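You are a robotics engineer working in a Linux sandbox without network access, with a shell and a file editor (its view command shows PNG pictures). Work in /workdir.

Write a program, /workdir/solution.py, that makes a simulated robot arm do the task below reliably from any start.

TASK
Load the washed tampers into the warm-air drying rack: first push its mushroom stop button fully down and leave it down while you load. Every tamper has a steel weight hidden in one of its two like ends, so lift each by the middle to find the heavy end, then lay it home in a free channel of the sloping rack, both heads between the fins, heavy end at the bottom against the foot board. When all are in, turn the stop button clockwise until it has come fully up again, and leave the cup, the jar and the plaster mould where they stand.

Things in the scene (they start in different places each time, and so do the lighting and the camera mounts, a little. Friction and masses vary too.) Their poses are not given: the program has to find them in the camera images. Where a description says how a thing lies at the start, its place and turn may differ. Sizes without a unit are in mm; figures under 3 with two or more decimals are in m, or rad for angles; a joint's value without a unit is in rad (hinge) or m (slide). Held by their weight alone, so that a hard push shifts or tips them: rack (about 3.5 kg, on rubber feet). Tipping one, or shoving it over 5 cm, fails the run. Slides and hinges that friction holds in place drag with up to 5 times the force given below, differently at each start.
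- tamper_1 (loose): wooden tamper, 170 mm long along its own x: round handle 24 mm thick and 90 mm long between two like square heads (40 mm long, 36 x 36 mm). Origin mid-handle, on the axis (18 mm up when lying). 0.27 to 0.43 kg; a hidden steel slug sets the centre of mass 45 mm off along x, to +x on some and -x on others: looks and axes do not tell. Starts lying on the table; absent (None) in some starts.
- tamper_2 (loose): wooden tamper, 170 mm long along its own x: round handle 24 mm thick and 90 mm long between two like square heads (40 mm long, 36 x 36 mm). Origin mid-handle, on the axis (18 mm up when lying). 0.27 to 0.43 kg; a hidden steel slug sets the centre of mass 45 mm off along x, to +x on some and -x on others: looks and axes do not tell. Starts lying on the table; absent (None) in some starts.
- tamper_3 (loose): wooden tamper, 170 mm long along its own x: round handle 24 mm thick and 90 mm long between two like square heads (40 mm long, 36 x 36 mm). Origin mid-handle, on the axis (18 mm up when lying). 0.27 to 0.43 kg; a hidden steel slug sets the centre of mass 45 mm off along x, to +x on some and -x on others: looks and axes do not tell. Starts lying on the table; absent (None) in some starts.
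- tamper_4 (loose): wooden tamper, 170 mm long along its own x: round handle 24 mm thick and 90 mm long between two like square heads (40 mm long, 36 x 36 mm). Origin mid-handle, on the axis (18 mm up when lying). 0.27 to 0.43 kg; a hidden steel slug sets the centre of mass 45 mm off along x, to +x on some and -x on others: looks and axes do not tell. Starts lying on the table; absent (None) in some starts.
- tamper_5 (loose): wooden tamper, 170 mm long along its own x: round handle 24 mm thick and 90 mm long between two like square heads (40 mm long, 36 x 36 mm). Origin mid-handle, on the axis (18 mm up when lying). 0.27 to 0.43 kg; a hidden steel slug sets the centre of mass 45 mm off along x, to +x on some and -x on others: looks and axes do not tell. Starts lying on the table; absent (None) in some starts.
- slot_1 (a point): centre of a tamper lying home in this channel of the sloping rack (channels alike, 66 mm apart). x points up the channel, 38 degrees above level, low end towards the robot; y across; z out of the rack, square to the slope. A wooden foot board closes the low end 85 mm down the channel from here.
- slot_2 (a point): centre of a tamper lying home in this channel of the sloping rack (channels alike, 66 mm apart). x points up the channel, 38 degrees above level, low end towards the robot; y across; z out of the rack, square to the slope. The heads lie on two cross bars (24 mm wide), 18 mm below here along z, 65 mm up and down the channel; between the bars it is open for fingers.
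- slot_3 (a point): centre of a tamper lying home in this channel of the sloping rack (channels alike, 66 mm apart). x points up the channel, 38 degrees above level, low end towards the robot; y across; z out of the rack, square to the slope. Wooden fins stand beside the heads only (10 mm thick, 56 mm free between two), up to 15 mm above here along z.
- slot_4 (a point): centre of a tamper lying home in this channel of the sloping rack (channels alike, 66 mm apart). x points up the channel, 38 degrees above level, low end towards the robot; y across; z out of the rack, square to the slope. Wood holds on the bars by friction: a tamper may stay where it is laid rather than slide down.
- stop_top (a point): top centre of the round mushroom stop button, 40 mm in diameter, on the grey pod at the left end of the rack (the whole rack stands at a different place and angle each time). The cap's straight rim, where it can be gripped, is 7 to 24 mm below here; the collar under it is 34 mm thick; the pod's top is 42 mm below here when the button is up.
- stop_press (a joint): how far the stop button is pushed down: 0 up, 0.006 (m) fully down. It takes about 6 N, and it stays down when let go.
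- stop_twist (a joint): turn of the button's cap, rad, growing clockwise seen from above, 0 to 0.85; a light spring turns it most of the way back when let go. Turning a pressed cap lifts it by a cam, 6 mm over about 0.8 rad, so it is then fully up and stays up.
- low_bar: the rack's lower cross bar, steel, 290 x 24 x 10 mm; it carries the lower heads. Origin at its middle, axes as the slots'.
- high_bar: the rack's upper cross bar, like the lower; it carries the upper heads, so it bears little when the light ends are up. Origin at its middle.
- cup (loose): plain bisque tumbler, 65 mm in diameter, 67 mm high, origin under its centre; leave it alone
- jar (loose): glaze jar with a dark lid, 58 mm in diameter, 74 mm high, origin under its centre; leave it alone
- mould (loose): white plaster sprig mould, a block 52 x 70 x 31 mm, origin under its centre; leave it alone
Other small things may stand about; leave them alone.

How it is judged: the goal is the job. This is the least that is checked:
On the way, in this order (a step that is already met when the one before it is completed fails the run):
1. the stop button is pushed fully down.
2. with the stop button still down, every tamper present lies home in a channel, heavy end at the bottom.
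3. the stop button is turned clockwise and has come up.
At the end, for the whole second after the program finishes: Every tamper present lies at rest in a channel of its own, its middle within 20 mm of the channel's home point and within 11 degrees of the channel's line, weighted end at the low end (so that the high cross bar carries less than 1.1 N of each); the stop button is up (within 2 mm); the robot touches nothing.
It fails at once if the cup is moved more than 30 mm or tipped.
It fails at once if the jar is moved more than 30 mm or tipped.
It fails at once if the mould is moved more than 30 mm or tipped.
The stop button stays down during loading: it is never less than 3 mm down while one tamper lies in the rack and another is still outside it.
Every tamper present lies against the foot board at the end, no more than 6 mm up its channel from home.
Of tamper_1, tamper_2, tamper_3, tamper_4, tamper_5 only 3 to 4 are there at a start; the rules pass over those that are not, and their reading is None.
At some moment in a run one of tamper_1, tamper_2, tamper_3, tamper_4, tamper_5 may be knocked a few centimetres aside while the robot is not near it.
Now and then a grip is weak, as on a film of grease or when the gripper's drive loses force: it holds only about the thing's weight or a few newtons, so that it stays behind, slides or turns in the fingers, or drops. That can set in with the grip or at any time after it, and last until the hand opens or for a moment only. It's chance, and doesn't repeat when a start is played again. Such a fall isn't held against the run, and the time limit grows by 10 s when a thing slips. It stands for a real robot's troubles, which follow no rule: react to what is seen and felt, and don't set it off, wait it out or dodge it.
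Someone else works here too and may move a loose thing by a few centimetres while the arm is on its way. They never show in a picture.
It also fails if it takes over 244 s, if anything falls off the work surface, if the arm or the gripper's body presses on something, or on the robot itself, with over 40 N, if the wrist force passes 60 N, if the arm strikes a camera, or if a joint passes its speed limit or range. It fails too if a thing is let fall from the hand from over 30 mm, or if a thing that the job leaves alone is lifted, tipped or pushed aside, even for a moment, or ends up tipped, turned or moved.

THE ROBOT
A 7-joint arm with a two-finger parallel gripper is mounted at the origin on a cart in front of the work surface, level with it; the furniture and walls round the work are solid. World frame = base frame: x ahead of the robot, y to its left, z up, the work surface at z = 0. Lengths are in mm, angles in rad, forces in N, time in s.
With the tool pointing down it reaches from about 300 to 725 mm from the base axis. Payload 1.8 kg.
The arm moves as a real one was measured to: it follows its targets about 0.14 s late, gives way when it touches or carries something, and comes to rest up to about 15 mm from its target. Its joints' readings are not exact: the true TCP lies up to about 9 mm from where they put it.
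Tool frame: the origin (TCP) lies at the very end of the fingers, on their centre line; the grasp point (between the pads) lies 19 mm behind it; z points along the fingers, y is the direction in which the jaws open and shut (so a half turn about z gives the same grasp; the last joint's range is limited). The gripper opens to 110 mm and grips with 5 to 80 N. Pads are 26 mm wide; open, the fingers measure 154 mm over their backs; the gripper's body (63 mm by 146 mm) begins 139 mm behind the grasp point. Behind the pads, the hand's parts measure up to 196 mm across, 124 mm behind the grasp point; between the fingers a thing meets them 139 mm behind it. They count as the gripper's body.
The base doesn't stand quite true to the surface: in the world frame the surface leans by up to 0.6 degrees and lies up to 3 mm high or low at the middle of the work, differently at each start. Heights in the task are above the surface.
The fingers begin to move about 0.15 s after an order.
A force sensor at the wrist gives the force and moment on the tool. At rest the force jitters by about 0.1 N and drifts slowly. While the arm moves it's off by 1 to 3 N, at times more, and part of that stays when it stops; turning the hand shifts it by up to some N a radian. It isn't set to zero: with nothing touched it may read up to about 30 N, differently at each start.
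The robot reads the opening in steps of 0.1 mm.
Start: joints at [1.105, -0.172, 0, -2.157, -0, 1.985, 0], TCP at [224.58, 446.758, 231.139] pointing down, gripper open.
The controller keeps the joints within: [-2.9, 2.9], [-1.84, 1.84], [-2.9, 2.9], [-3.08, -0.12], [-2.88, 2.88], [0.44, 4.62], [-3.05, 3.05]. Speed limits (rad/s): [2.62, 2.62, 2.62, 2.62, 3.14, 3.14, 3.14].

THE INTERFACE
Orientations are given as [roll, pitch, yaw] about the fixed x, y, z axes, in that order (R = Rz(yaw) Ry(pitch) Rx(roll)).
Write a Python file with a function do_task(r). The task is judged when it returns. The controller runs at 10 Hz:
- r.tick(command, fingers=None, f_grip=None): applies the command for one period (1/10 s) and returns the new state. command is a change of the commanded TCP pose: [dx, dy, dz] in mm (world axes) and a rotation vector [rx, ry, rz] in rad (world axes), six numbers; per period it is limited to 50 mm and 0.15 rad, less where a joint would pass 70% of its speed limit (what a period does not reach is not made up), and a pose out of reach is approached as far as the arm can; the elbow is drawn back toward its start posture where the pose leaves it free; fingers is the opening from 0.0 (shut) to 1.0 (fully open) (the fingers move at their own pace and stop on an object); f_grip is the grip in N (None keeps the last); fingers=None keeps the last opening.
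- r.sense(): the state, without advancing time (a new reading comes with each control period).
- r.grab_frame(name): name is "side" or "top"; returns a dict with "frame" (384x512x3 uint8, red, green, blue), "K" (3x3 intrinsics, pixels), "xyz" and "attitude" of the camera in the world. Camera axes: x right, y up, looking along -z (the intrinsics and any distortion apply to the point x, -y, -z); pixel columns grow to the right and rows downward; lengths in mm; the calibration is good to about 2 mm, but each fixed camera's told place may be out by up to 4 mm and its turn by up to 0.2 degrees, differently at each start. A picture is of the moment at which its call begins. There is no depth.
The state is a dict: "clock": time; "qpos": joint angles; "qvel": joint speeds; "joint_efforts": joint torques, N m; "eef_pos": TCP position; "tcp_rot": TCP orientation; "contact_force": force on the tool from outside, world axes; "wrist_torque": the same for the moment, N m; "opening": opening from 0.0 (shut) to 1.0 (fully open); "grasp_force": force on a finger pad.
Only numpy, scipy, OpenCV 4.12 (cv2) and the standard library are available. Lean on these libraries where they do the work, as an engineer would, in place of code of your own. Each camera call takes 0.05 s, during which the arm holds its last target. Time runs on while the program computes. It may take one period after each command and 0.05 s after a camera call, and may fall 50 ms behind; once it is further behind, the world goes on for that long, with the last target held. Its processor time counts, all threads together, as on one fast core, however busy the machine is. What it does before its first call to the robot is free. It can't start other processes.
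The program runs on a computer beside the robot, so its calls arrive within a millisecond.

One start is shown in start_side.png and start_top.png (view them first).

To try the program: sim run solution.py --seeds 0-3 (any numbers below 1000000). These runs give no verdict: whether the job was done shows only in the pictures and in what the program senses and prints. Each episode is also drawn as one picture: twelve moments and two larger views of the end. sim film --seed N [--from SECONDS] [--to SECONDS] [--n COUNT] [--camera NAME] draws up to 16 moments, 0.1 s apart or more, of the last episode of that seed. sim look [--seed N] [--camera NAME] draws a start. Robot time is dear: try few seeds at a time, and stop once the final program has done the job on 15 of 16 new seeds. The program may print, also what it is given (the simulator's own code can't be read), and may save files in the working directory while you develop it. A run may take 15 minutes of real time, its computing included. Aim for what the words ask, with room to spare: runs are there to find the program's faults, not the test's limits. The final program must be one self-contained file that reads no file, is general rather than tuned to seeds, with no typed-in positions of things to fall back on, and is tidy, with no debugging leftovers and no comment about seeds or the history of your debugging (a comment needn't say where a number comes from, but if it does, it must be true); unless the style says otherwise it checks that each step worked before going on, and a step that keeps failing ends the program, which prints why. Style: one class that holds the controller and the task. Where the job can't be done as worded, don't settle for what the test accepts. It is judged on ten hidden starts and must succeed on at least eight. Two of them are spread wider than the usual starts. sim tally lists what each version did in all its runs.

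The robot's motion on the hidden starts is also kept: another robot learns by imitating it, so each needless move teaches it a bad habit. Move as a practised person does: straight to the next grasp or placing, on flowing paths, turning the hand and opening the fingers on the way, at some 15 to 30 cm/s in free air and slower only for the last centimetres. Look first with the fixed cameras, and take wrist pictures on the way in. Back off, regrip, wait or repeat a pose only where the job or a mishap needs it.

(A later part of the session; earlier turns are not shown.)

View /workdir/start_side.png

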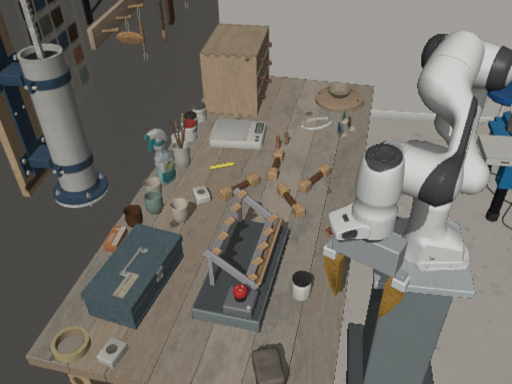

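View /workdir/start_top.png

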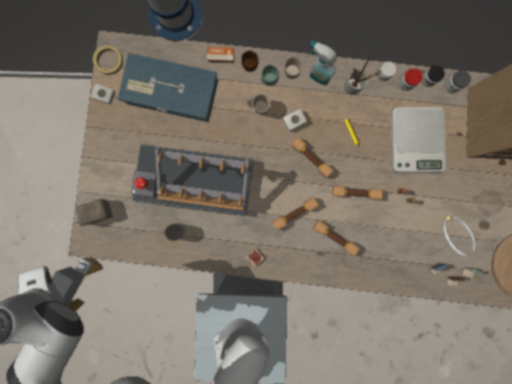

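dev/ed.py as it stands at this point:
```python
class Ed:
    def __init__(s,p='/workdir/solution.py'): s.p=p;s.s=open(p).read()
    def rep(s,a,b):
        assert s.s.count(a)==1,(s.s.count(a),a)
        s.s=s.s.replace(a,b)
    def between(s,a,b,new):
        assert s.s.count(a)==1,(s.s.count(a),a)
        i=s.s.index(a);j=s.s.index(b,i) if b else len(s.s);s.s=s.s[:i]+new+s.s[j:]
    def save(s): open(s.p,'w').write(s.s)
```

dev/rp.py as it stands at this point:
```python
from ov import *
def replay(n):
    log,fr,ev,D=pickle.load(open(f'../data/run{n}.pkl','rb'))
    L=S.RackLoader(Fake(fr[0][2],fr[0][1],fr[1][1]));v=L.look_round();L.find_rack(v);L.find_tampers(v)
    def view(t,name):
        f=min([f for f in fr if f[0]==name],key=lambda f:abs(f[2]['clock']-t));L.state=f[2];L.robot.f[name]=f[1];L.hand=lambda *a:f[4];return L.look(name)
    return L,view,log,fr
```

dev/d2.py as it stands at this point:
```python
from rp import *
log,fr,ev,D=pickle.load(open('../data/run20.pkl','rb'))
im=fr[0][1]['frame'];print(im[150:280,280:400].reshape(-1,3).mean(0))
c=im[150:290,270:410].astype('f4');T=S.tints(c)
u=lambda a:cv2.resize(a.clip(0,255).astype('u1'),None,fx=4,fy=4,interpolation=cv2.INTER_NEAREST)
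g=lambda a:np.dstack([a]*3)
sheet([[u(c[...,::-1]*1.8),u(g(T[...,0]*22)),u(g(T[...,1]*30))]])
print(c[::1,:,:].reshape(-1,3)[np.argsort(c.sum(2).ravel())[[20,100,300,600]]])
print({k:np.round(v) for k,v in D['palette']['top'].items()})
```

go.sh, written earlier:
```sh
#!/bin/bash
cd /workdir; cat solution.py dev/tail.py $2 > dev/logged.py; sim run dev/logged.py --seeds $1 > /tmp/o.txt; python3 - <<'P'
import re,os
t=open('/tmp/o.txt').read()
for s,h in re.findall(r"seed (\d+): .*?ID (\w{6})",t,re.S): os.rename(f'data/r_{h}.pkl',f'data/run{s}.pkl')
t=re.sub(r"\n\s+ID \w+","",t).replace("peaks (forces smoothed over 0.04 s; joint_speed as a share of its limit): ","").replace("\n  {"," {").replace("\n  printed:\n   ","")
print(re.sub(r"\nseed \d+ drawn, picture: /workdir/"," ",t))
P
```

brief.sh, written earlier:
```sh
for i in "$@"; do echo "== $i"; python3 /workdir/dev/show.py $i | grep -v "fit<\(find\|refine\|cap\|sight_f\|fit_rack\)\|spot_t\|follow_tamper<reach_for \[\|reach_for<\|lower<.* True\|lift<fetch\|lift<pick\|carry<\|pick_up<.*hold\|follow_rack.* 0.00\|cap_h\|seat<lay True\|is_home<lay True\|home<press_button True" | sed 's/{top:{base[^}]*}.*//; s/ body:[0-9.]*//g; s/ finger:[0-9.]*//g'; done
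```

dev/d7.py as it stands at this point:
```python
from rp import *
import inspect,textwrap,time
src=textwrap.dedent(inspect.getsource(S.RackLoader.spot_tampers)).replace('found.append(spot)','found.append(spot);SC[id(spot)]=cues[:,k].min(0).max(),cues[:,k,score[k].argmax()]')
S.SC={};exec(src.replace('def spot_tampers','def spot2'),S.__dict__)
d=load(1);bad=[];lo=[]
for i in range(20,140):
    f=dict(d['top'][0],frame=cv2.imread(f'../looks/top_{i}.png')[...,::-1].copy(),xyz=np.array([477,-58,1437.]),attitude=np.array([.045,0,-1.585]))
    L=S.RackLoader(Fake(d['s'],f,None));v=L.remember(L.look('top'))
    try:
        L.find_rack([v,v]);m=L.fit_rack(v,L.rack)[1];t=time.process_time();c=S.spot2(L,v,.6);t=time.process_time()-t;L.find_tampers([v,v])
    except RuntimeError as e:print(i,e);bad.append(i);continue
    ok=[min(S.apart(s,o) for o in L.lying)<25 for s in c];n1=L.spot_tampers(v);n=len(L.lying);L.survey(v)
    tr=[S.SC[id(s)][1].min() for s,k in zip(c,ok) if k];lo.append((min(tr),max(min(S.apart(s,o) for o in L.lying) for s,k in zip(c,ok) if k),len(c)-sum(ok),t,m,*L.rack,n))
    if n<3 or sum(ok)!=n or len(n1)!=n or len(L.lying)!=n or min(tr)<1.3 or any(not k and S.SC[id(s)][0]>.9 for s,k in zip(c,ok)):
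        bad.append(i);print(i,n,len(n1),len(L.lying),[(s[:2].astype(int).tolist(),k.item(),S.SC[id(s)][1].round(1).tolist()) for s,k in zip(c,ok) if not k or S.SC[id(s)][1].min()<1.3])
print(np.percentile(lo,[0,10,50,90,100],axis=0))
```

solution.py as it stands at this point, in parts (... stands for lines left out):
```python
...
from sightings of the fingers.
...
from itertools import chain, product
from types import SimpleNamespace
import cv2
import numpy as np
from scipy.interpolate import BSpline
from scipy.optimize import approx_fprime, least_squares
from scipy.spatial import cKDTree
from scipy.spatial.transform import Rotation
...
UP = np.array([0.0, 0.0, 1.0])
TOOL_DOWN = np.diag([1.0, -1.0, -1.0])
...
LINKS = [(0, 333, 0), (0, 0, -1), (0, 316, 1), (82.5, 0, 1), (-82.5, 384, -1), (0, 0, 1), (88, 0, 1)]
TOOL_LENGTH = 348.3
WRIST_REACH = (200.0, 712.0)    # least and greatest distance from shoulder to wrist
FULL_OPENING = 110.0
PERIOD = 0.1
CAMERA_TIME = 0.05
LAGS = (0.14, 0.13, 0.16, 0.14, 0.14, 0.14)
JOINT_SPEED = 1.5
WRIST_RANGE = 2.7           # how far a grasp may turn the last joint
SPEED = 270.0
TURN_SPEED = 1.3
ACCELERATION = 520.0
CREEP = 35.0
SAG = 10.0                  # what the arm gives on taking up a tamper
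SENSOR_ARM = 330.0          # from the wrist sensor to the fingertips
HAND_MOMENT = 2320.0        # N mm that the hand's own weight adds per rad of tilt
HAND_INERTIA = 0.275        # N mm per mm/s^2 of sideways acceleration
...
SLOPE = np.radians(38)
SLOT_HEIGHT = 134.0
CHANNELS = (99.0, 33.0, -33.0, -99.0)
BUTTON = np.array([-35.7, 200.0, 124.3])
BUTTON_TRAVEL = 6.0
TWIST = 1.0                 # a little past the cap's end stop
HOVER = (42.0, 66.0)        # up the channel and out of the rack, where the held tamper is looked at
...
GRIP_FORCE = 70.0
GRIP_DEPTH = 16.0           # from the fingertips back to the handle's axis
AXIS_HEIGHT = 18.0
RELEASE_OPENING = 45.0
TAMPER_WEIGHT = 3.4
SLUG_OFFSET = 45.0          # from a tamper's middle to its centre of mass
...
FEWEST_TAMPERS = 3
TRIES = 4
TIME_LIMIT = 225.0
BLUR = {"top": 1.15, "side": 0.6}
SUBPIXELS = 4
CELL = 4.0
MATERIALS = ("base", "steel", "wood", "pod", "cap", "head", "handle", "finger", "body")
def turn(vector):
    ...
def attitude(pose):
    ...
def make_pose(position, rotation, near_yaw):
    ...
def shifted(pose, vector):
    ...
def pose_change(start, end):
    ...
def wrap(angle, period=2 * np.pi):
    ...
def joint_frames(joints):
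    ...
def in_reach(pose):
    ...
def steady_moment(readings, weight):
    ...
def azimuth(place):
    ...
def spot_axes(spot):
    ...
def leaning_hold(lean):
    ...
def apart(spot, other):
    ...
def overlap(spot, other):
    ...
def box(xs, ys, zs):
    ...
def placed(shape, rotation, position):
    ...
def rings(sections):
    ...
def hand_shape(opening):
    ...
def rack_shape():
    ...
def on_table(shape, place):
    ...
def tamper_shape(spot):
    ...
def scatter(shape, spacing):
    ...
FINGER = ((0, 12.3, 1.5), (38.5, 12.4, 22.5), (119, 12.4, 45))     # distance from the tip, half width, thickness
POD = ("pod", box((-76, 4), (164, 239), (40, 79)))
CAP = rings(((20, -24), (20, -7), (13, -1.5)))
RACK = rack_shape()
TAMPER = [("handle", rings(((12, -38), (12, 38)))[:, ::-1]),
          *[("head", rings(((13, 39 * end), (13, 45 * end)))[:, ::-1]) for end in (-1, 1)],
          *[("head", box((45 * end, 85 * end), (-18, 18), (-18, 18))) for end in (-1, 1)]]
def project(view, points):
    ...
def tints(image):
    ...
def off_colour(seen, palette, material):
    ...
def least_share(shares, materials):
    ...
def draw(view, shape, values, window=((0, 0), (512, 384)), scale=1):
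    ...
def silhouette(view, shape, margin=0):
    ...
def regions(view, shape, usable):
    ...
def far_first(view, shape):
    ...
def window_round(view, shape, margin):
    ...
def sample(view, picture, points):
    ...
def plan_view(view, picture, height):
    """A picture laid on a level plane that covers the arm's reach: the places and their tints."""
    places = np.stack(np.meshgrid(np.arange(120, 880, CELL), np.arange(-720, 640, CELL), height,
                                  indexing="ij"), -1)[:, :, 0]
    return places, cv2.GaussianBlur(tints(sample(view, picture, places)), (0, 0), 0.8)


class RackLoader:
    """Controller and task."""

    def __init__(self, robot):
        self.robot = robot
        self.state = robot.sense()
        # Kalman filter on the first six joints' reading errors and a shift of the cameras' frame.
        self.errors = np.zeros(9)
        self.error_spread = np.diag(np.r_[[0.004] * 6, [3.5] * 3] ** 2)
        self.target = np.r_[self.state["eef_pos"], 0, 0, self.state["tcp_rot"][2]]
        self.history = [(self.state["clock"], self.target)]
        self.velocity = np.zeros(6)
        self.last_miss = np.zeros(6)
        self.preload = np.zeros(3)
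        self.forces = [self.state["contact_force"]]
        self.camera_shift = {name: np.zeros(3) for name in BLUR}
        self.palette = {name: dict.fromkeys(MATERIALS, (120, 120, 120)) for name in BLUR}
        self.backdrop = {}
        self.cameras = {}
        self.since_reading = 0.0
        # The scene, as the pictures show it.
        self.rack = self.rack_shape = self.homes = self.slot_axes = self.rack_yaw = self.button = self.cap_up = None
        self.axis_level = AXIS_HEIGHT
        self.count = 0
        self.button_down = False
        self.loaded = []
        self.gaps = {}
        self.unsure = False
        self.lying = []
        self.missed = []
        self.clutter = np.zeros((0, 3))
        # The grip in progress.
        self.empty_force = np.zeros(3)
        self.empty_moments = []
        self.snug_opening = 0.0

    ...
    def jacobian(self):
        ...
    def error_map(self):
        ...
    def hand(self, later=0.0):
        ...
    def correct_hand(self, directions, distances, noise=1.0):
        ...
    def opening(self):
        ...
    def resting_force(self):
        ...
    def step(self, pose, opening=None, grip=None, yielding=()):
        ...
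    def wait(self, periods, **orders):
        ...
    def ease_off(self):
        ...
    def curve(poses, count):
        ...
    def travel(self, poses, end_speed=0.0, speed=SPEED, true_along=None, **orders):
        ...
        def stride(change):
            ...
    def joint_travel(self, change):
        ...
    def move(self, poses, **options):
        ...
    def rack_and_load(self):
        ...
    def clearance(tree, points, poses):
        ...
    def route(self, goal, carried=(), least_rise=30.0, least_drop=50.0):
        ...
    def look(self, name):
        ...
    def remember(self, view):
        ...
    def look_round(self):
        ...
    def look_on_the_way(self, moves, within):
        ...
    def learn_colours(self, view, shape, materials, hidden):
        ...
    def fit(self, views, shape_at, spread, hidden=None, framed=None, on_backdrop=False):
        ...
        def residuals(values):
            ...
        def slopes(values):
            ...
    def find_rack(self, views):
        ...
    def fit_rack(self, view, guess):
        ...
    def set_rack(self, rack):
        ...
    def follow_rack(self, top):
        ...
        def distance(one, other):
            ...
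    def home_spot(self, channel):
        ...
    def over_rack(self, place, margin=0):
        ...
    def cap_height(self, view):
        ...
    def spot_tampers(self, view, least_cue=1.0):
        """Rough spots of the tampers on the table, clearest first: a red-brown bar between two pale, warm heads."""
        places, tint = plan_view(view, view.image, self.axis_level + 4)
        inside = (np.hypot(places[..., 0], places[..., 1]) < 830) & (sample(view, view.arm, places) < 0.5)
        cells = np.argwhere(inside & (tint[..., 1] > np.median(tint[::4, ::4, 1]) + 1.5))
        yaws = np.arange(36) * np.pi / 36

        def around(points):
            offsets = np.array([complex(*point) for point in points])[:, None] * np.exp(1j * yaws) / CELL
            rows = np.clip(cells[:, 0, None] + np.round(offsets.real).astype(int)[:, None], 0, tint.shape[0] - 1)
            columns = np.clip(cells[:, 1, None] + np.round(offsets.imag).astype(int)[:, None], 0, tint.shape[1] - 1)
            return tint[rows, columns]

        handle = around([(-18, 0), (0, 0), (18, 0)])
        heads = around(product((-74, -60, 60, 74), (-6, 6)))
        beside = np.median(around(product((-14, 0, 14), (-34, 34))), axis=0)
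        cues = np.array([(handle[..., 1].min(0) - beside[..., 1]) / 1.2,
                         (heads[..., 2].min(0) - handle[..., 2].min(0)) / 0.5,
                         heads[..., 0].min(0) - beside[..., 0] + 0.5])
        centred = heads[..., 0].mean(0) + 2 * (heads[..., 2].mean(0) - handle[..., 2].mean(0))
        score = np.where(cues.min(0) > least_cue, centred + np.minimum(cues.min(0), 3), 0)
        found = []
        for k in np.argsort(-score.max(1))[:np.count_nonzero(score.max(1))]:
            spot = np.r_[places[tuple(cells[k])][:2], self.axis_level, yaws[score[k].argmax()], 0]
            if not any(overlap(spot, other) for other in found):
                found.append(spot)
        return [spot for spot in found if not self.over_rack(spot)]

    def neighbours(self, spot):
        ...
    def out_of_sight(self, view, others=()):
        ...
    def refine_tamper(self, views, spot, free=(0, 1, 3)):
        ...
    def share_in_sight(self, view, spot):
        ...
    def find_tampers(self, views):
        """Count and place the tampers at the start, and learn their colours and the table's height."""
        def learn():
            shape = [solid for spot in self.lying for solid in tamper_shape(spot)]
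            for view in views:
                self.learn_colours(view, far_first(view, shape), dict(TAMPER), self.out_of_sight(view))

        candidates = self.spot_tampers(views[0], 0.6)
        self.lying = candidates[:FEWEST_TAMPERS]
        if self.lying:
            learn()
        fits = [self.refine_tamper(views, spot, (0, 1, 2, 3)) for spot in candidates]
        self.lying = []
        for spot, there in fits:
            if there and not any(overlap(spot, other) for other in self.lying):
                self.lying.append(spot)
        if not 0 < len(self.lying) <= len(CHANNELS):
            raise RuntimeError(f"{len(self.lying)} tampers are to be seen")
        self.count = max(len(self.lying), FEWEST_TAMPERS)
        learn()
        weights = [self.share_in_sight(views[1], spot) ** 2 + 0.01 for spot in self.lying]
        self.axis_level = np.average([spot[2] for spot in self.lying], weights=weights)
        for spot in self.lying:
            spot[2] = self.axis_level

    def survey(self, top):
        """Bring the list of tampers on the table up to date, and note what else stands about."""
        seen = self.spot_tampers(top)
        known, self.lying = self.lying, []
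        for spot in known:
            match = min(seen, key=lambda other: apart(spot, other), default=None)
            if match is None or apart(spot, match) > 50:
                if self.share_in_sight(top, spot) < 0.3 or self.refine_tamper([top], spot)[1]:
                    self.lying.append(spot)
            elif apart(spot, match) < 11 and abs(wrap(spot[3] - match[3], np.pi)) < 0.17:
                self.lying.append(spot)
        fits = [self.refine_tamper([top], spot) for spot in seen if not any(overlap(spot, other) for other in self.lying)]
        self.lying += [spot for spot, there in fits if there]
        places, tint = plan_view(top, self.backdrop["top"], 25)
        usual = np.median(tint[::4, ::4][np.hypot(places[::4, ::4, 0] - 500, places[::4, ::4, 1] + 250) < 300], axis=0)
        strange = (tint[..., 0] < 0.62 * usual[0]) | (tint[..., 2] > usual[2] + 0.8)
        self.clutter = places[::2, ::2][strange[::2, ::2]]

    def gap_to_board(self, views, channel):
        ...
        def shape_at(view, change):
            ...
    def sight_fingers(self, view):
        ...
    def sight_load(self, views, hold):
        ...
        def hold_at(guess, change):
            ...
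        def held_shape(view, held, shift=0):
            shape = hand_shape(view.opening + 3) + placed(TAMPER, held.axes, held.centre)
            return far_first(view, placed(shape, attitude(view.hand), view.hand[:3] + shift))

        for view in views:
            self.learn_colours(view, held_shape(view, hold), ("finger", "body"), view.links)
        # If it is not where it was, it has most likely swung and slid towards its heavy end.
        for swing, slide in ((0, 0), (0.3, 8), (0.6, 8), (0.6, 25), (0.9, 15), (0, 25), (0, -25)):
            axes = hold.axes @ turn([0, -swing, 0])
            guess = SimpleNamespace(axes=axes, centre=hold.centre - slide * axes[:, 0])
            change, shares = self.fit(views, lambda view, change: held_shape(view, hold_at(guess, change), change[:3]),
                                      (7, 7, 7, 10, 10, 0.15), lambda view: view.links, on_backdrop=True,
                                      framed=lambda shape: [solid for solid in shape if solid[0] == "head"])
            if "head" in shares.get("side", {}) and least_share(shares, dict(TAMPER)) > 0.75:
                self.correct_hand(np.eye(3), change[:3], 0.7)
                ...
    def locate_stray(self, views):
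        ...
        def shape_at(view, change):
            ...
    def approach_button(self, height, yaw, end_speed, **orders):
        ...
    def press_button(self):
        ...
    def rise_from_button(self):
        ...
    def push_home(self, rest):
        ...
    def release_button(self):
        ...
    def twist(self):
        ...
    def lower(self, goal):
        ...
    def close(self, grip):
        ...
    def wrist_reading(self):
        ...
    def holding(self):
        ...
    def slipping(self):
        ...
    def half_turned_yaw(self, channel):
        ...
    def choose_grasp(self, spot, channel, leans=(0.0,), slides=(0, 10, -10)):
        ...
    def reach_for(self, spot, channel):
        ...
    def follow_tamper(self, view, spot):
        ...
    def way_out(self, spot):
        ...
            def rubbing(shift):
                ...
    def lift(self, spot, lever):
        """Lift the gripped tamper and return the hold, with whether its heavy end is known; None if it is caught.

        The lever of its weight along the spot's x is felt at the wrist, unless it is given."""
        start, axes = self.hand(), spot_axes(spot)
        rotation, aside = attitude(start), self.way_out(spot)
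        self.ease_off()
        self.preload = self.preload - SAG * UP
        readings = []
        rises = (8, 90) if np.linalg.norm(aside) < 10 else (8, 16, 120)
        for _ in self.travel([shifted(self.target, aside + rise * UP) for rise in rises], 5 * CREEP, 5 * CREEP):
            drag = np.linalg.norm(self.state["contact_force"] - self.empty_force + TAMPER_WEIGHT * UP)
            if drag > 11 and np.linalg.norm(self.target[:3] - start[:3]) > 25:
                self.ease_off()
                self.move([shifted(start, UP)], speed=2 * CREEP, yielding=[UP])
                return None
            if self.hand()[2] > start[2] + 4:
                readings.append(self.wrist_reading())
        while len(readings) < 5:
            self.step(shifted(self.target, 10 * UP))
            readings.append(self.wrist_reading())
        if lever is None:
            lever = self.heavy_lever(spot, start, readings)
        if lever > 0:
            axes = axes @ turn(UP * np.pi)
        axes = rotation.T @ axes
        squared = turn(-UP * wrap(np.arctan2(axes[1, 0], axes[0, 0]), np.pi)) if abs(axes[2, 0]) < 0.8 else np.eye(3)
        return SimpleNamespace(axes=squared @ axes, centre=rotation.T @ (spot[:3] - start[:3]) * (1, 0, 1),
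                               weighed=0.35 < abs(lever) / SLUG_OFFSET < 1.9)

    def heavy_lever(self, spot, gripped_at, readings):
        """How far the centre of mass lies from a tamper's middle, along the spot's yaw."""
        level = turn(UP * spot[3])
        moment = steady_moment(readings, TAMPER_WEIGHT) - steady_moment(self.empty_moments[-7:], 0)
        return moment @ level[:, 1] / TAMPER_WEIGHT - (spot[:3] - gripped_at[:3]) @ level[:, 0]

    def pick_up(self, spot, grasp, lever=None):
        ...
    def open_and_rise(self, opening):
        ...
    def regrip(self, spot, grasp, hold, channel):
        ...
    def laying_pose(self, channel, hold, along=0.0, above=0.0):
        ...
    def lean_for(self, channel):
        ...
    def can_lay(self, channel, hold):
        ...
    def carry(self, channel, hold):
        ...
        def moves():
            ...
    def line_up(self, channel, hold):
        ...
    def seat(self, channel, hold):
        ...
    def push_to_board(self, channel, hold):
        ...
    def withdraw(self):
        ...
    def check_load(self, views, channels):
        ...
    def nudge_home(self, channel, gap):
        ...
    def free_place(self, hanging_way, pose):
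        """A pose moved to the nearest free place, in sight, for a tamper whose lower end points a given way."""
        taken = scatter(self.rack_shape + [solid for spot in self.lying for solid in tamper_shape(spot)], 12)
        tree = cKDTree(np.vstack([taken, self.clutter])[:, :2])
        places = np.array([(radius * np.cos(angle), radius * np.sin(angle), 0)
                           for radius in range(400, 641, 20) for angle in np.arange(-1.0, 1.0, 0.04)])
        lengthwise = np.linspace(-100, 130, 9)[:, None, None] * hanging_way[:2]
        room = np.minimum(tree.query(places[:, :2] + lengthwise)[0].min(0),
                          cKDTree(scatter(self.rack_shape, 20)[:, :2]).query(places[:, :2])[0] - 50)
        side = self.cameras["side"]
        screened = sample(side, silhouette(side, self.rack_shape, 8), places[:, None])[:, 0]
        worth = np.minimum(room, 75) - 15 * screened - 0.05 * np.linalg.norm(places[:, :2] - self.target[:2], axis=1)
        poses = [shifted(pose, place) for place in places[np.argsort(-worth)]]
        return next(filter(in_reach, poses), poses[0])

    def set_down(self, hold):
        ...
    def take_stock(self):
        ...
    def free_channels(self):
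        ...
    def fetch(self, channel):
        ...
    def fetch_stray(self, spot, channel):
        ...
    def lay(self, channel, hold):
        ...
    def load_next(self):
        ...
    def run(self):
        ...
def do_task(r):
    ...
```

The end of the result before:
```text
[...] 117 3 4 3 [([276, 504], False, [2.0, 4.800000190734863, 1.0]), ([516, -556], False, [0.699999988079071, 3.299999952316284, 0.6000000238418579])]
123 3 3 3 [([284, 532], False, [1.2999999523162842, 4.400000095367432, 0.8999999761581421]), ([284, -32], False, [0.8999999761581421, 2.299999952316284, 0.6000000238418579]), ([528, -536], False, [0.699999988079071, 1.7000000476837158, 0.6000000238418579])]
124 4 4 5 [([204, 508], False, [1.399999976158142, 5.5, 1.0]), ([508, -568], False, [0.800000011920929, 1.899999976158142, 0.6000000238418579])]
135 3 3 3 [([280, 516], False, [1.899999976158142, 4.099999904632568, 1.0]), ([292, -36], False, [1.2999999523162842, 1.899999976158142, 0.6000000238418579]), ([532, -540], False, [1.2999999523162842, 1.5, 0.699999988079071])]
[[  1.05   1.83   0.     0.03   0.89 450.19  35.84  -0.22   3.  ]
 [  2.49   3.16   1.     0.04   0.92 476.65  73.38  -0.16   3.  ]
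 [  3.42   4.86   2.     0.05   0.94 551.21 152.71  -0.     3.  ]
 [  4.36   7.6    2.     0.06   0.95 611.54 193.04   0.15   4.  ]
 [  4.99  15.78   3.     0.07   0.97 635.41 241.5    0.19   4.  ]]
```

```bash
cd /workdir/dev;export OMP_NUM_THREADS=1 OPENBLAS_NUM_THREADS=1; python3 - <<'E'
from ed import Ed
e=Ed()
e.rep('''        cells = np.argwhere(inside & (tint[..., 1] > np.median(tint[::4, ::4, 1]) + 1.5))
''','''        table = np.median(tint[inside][::9], axis=0)
        cells = np.argwhere(inside & (tint[..., 1] > table[1] + 1.5))
''')
e.rep('''        beside = np.median(around(product((-14, 0, 14), (-34, 34))), axis=0)
''','''        beside = np.maximum(np.median(around(product((-14, 0, 14), (-34, 34))), axis=0), table)
''')
e.rep('''heads[..., 0].min(0) - beside[..., 0] + 0.5])''','''((heads - beside) @ (1.2, -0.8, 0)).min(0) + 0.3])''')
e.rep("two pale, warm heads","two pale, yellowish heads")
e.rep('''        places, tint = plan_view(top, self.backdrop["top"], 25)
        usual = np.median(tint[::4, ::4][np.hypot(places[::4, ::4, 0] - 500, places[::4, ::4, 1] + 250) < 300], axis=0)
        strange = (tint[..., 0] < 0.62 * usual[0]) | (tint[..., 2] > usual[2] + 0.8)
''','''        places, tint = plan_view(top, self.backdrop["top"], 25)
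        usual = np.median(tint[::4, ::4][np.hypot(places[::4, ::4, 0] - 500, places[::4, ::4, 1] + 250) < 300], axis=0)
        strange = (tint[..., 0] < 0.62 * usual[0]) | (tint[..., 2] > usual[2] + 0.8)
''')
e.save()
E
sed -i 's/.round(1).tolist())/.astype(float).round(1).tolist())/' d7.py; python3 d7.py; cat > d2.py <<'E'
from rp import *
r=[cv2.resize(cv2.imread(f'../looks/top_{i}.png')[60:330,60:460],None,fx=1.1,fy=1.1) for i in(22,23,78,111,124,135,87,64,43,58,129,99)]
sheet([r[:4],r[4:8],r[8:]])
E
python3 d2.py
```

View /tmp/a.png

```text
[[  1.49   1.83   0.     0.03   0.89 450.19  35.84  -0.22   3.  ]
 [  2.75   3.16   0.     0.03   0.92 477.01  73.68  -0.16   3.  ]
 [  3.37   4.84   0.     0.05   0.94 551.62 152.9    0.     3.  ]
 [  3.77   7.33   0.     0.06   0.95 611.47 195.82   0.15   4.  ]
 [  4.33  13.46   0.     0.07   0.97 635.41 241.5    0.19   4.  ]]
```

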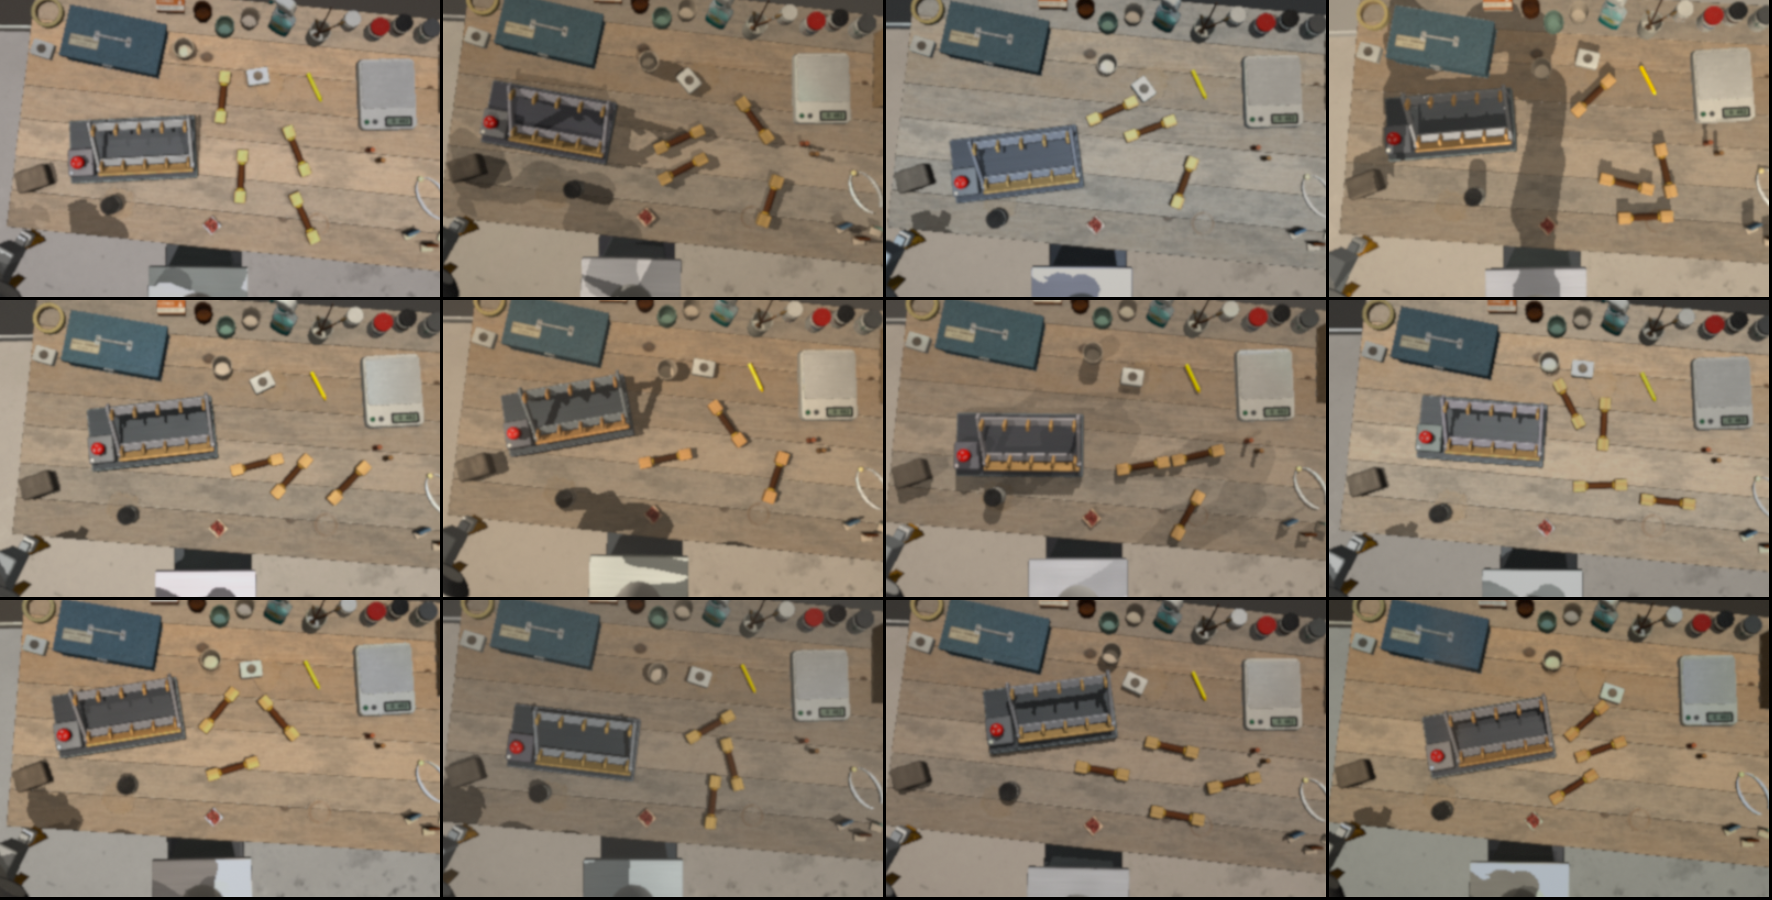

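```bash
cd /workdir/dev;export OMP_NUM_THREADS=1 OPENBLAS_NUM_THREADS=1; cat > d8.py <<'E'
from rp import *
d=load(1);r=[]
for i in(22,23,78,111,124,135,87,64,43,58,129,99):
    f=dict(d['top'][0],frame=cv2.imread(f'../looks/top_{i}.png')[...,::-1].copy(),xyz=np.array([477,-58,1437.]),attitude=np.array([.045,0,-1.585]))
    L=S.RackLoader(Fake(d['s'],f,None));v=L.remember(L.look('top'));L.find_rack([v,v]);L.find_tampers([v,v]);L.survey(v);print(L.count,end=' ')
    im=cv2.resize(f['frame'][...,::-1],None,fx=1.5,fy=1.5)
    for p in S.project(v,L.clutter)*1.5:im[int(p[1])%576,int(p[0])%768]=(255,0,255)
    r.append(im[130:450,230:680])
sheet([r[:4],r[4:8],r[8:]])
E
python3 d8.py
```

View /tmp/a.png

```text
4 4 3 4 3 3 3 4 3 3 4 3
```

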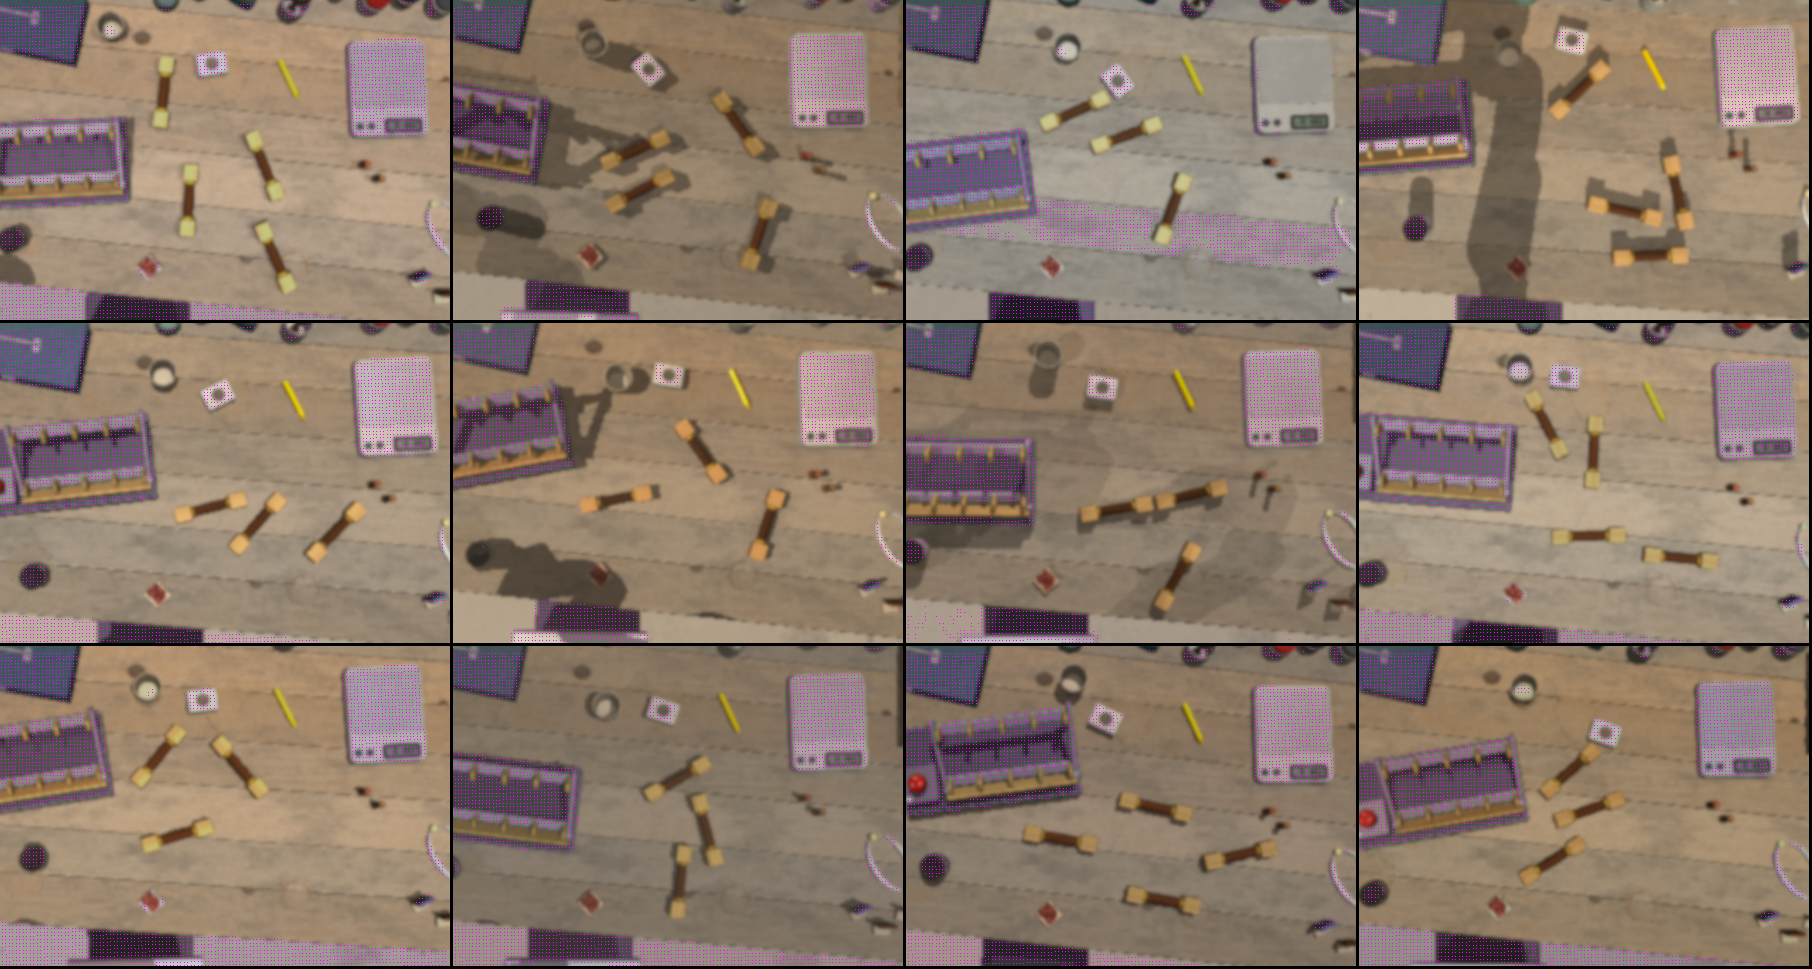

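```bash
cd /workdir/dev;export OMP_NUM_THREADS=1 OPENBLAS_NUM_THREADS=1; cat > d9.py <<'E'
from rp import *
import time
d=load(1);r=[];D=[]
for i in range(20,140):
    f=dict(d['top'][0],frame=cv2.imread(f'../looks/top_{i}.png')[...,::-1].copy(),xyz=np.array([477,-58,1437.]),attitude=np.array([.045,0,-1.585]))
    L=S.RackLoader(Fake(d['s'],f,None));v=L.remember(L.look('top'));L.find_rack([v,v]);ly=L.spot_tampers(v)
    t=time.process_time()
    places,tint=S.plan_view(v,v.image,60)
    b=tint[...,2];gx,gy=np.gradient(b);yy,xx=np.mgrid[-11:12,-11:12];rr=np.hypot(xx,yy)+1e-9
    ring=np.exp(-((rr-7.8)/1.)**2);sect=((np.arctan2(yy,xx)+np.pi)/(2*np.pi)*8).astype(int)%8
    sc=np.array([np.abs(cv2.filter2D(gx,-1,w*yy/rr)+cv2.filter2D(gy,-1,w*xx/rr)) for k in range(8) for w in [ring*(sect==k)/(ring*(sect==k)).sum()]])
    sc=np.sort(sc,0)[1]
    m=(places[...,0]>560)&(places[...,0]<860)&(abs(places[...,1]-50)<250)&(S.sample(v,S.silhouette(v,L.rack_shape,3),places)<.5)
    sc*=m;k=np.unravel_index(sc.argmax(),sc.shape);c=places[k];t=time.process_time()-t
    rel=min([np.abs(S.spot_axes(s).T@(c-s[:3]))[:2] for s in ly],key=np.linalg.norm)
    D.append((np.linalg.norm(rel),i,*rel,*c[:2],sc.max()))
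    im=f['frame'][...,::-1].copy();p=S.project(v,c).astype(int);cv2.circle(im,tuple(map(int,p)),13,(255,0,255),1);r.append(cv2.resize(im[p[1]-40:p[1]+60,p[0]-50:p[0]+50],None,fx=1.5,fy=1.5))
D=np.array(D);o=np.argsort(D[:,0]);print(D[o[:14]],t);print(np.percentile(D[:,4:],[0,10,50,90,100],axis=0))
sheet([[r[k] for k in o[j*12:j*12+12]] for j in range(4)])
E
python3 d9.py
```

View /tmp/a.png

```text
[[  87.82   80.     15.35   86.47  740.    -44.      0.19]
 [  89.89  133.     16.93   88.28  712.   -196.      0.18]
 [  99.04   45.     31.2    93.99  720.   -124.      0.2 ]
 [ 100.24  128.     23.59   97.42  736.   -196.      0.16]
 [ 103.23   41.     65.61   79.7   704.   -160.      0.17]
 [ 114.54  120.     56.88   99.42  800.    -84.      0.27]
 [ 116.07   94.     92.73   69.81  808.   -168.      0.21]
 [ 118.79  104.     40.63  111.63  768.   -116.      0.17]
 [ 120.27   44.     79.2    90.51  684.    -60.      0.2 ]
 [ 126.49   42.    126.49    0.67  716.   -164.      0.16]
 [ 127.12   64.    127.11    1.9   764.    -80.      0.21]
 [ 129.     98.    126.12   27.1   640.    -52.      0.12]
 [ 129.55   85.    110.91   66.96  736.    -28.      0.18]
 [ 129.55  134.    107.56   72.22  776.   -120.      0.14]] 0.05006976800000018
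[[ 576.   -196.      0.08]
 [ 712.   -172.      0.15]
 [ 752.    -80.      0.2 ]
 [ 800.    -24.      0.28]
 [ 828.     80.      0.37]]
```

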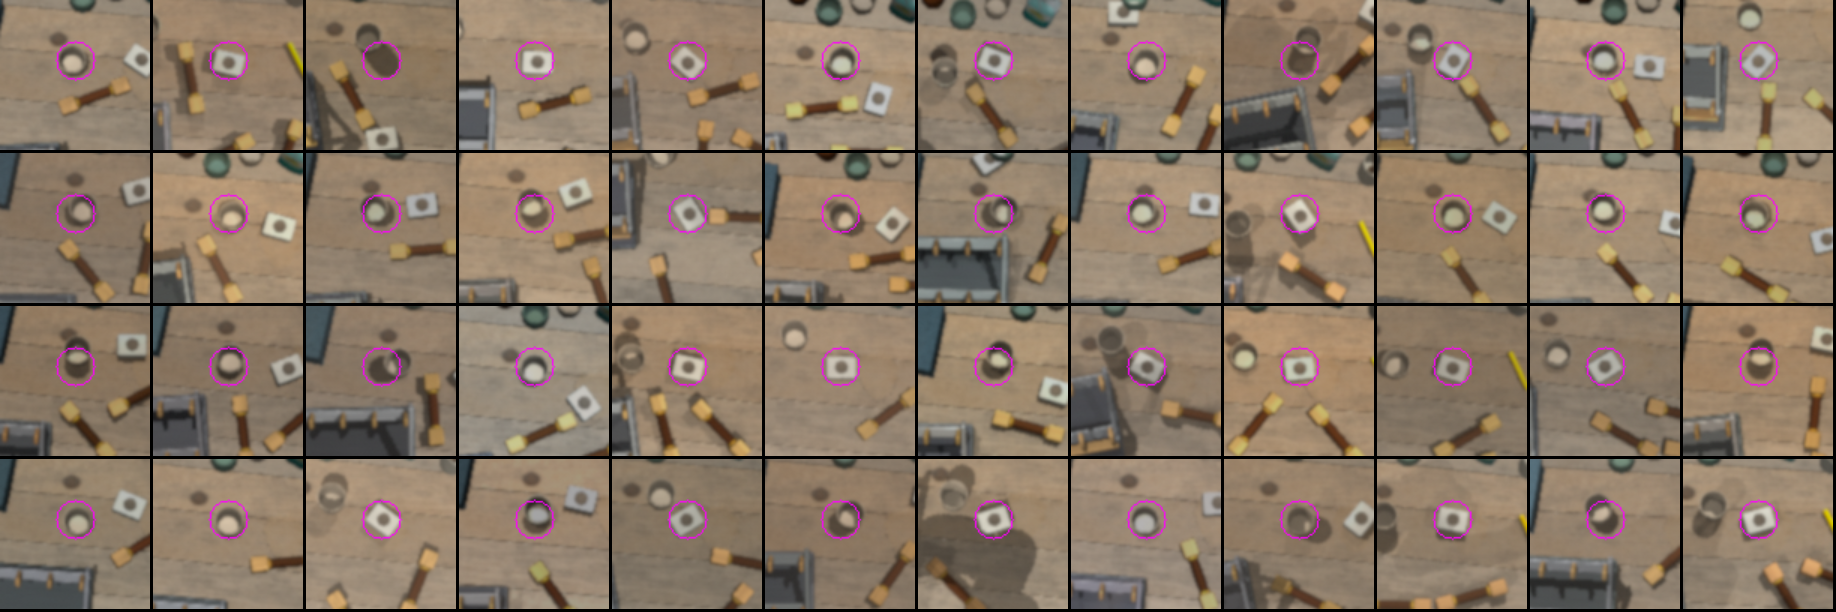

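```bash
cd /workdir/dev;export OMP_NUM_THREADS=1 OPENBLAS_NUM_THREADS=1; python3 - <<'E'
from ed import Ed
e=Ed()
e.rep('''        table = np.median(tint[inside][::9], axis=0)
''','''        table = table_tint(places, tint)
''')
e.between('''        usual = np.median(tint[::4''','''        self.clutter = places''','''        table = table_tint(places, tint)
        strange = (tint[..., 0] < min(0.62 * table[0], table[0] - 1.1)) | (tint[..., 2] > table[2] + 0.8)
''')
e.rep('''class RackLoader:''','''def table_tint(places, tint):
    """The commonest tint in a plan view of the area in front of the arm."""
    x, y = places[::3, ::3, 0], places[::3, ::3, 1]
    return np.median(tint[::3, ::3][(x > 300) & (np.hypot(x, y) < 725)], axis=0)


class RackLoader:''')
e.rep('''        places = np.array([(radius * np.cos(angle), radius * np.sin(angle), 0)
                           for radius in range(400, 641, 20) for angle in np.arange(-1.0, 1.0, 0.04)])
''','''        offsets = box(range(-60, 61, 20), range(-100, 101, 20), [0])
        places = np.vstack([place + offsets for place in self.first_places])
''')
e.rep('''        """A pose moved to the nearest free place, in sight, for a tamper whose lower end points a given way."""''','''        """A pose moved to a free place, near where the tampers first lay, for one whose lower end points a given way."""''')
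e.rep('''        poses = [shifted(pose, place)''','''        worth -= np.maximum(380 - np.linalg.norm(places, axis=1), 0)
        poses = [shifted(pose, place)''')
e.rep('''            spot[2] = self.axis_level
''','''            spot[2] = self.axis_level
        self.first_places = [spot[:3] * (1, 1, 0) for spot in self.lying]
''')
e.rep('''        self.missed = []
''','''        self.first_places = []
        self.missed = []
''')
e.rep('''            if "head" in shares.get("side", {}) and least_share(shares, dict(TAMPER)) > 0.75:
''','''            as_expected = swing == slide == 0 and np.linalg.norm(change[3:] * (1, 1, 100)) < 15
            match = least_share(shares, ["head"]) + 0.15 if as_expected else least_share(shares, dict(TAMPER))
            if "head" in shares.get("side", {}) and match > 0.75:
''')
e.save()
E
python3 d7.py | head -3; cat > go2.sh <<'E'
for s in "$@"; do ./go.sh $s | grep -v "^[0-9]* run\|^$"; done; bash brief.sh "$@" | cut -c1-170 | grep -v "fit<loc\|twist<.*True" | awk '/heavy_lever/{printf " L%s",$3;next} /fit<sight_load/{if(match($0,/\{.*/))printf " %s",gensub(/head:|handle:|top:|side:|[{})]/,"","g",substr($0,RSTART));next}{printf "\n%s",$0}'; echo
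E
sed -i 's/ | awk.*; echo$/ | python3 cmp.py/' go2.sh; cat > cmp.py <<'E'
import sys,re
for l in sys.stdin:
    l=l.rstrip()
    if 'heavy_lever' in l:print(' L%.0f'%float(l.split()[2]),end='')
    elif 'fit<sight_load' in l:print(' (%s)'%min(re.findall(r'(?:head|handle):([\d.]+)',l),default='-'),end='')
    else:print('\n'+l,end='')
print()
E
bash go2.sh 20 23 78 87 111 135 99
```

```text
[[  1.49   1.83   0.     0.03   0.89 450.19  35.84  -0.22   3.  ]
 [  2.74   3.16   0.     0.04   0.92 477.01  73.68  -0.16   3.  ]
 [  3.37   4.84   0.     0.05   0.94 551.62 152.9    0.     3.  ]
seed 20: ran (62.27 s, 0.67 s of it while the program computed) {'wrist_N': 28.43, 'joint_speed': 0.68}; upsets: ['rack was moved 26 mm at 2.2 s'] DONE pics/film_59_20.png
seed 23: ran (61.28 s, 1.02 s of it while the program computed) {'wrist_N': 24.59, 'joint_speed': 0.7}; upsets: ['tamper_1 was moved 27 mm at 5.7 s', 'tamper_5 knocked at 29.5 s'] DONE pics/film_60_23.png
seed 78: ran (38.75 s, 0.45 s of it while the program computed) {'wrist_N': 27.05, 'joint_speed': 0.49}; upsets: ['tamper_1 was moved 18 mm at 5.4 s'] DONE pics/film_61_78.png
seed 87: ran (47.56 s, 0.56 s of it while the program computed) {'wrist_N': 24.46, 'joint_speed': 0.52}; upsets: ['tamper_1 was moved 30 mm at 5.8 s', 'tamper_1 knocked at 15.1 s'] DONE pics/film_62_87.png
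seed 111: ran (53.83 s, 0.62 s of it while the program computed) {'wrist_N': 19.28, 'joint_speed': 0.54}; upsets: ['tamper_1 knocked at 14.8 s'] DONE pics/film_63_111.png
seed 135: ran (41.81 s, 0.61 s of it while the program computed) {'wrist_N': 22.01, 'joint_speed': 0.71}; upsets: ['tamper_3 knocked at 36.4 s'] DONE pics/film_64_135.png
seed 99: ran (45.78 s, 0.58 s of it while the program computed) {'wrist_N': 33.08, 'joint_speed': 0.66}; upsets: ['rack was moved 22 mm at 2.2 s', 'tamper_4 knocked at 27.5 s'] DONE pics/film_65_99.png

== 20
4.4 follow_rack<look_on_the_way 26.18 L-39
11.6 free_place<set_down [ 570.8 -242.5    5.7   -0.    -0.    -0.4]
14.9 set_down<load_next True L27 (0.98) L49 (0.98) L49 (0.97) L-45 (0.95)
== 23 L-55 (0.95) L64
19.3 free_place<set_down [ 442.9 -157.     2.9    0.     0.     2.1]
22.6 set_down<load_next True L61 (0.99) L55 (0.96) L-46 (0.98)
== 78 L43 (0.91) L-56 (0.81) L52 (0.95)
== 87 L-59
8.5 free_place<set_down [ 542.9 -278.4    6.6   -0.    -0.     1.7]
12.0 set_down<load_next True L-56 (0.95) L42 (0.97) L-40 (0.97)
== 111 L58 (0.99) L48 (0.97) L38 (1.00) L46 (0.99)
== 135 L-39 (0.99) L-40 (0.96) L-56 (0.99)
== 99 L52
10.1 follow_rack<look_on_the_way 22.46 (0.91) (0.96)
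10.6 sight_load<line_up hold[  5.8   0.  -15.2] pitch 0.0 (0.96)
11.1 sight_load<line_up hold[  4.2   0.  -18.2] pitch -0.5
11.1 line_up<carry hold[  4.2   0.  -18.2] pitch -0.5 L59 (0.80) L-45 (0.80)
```

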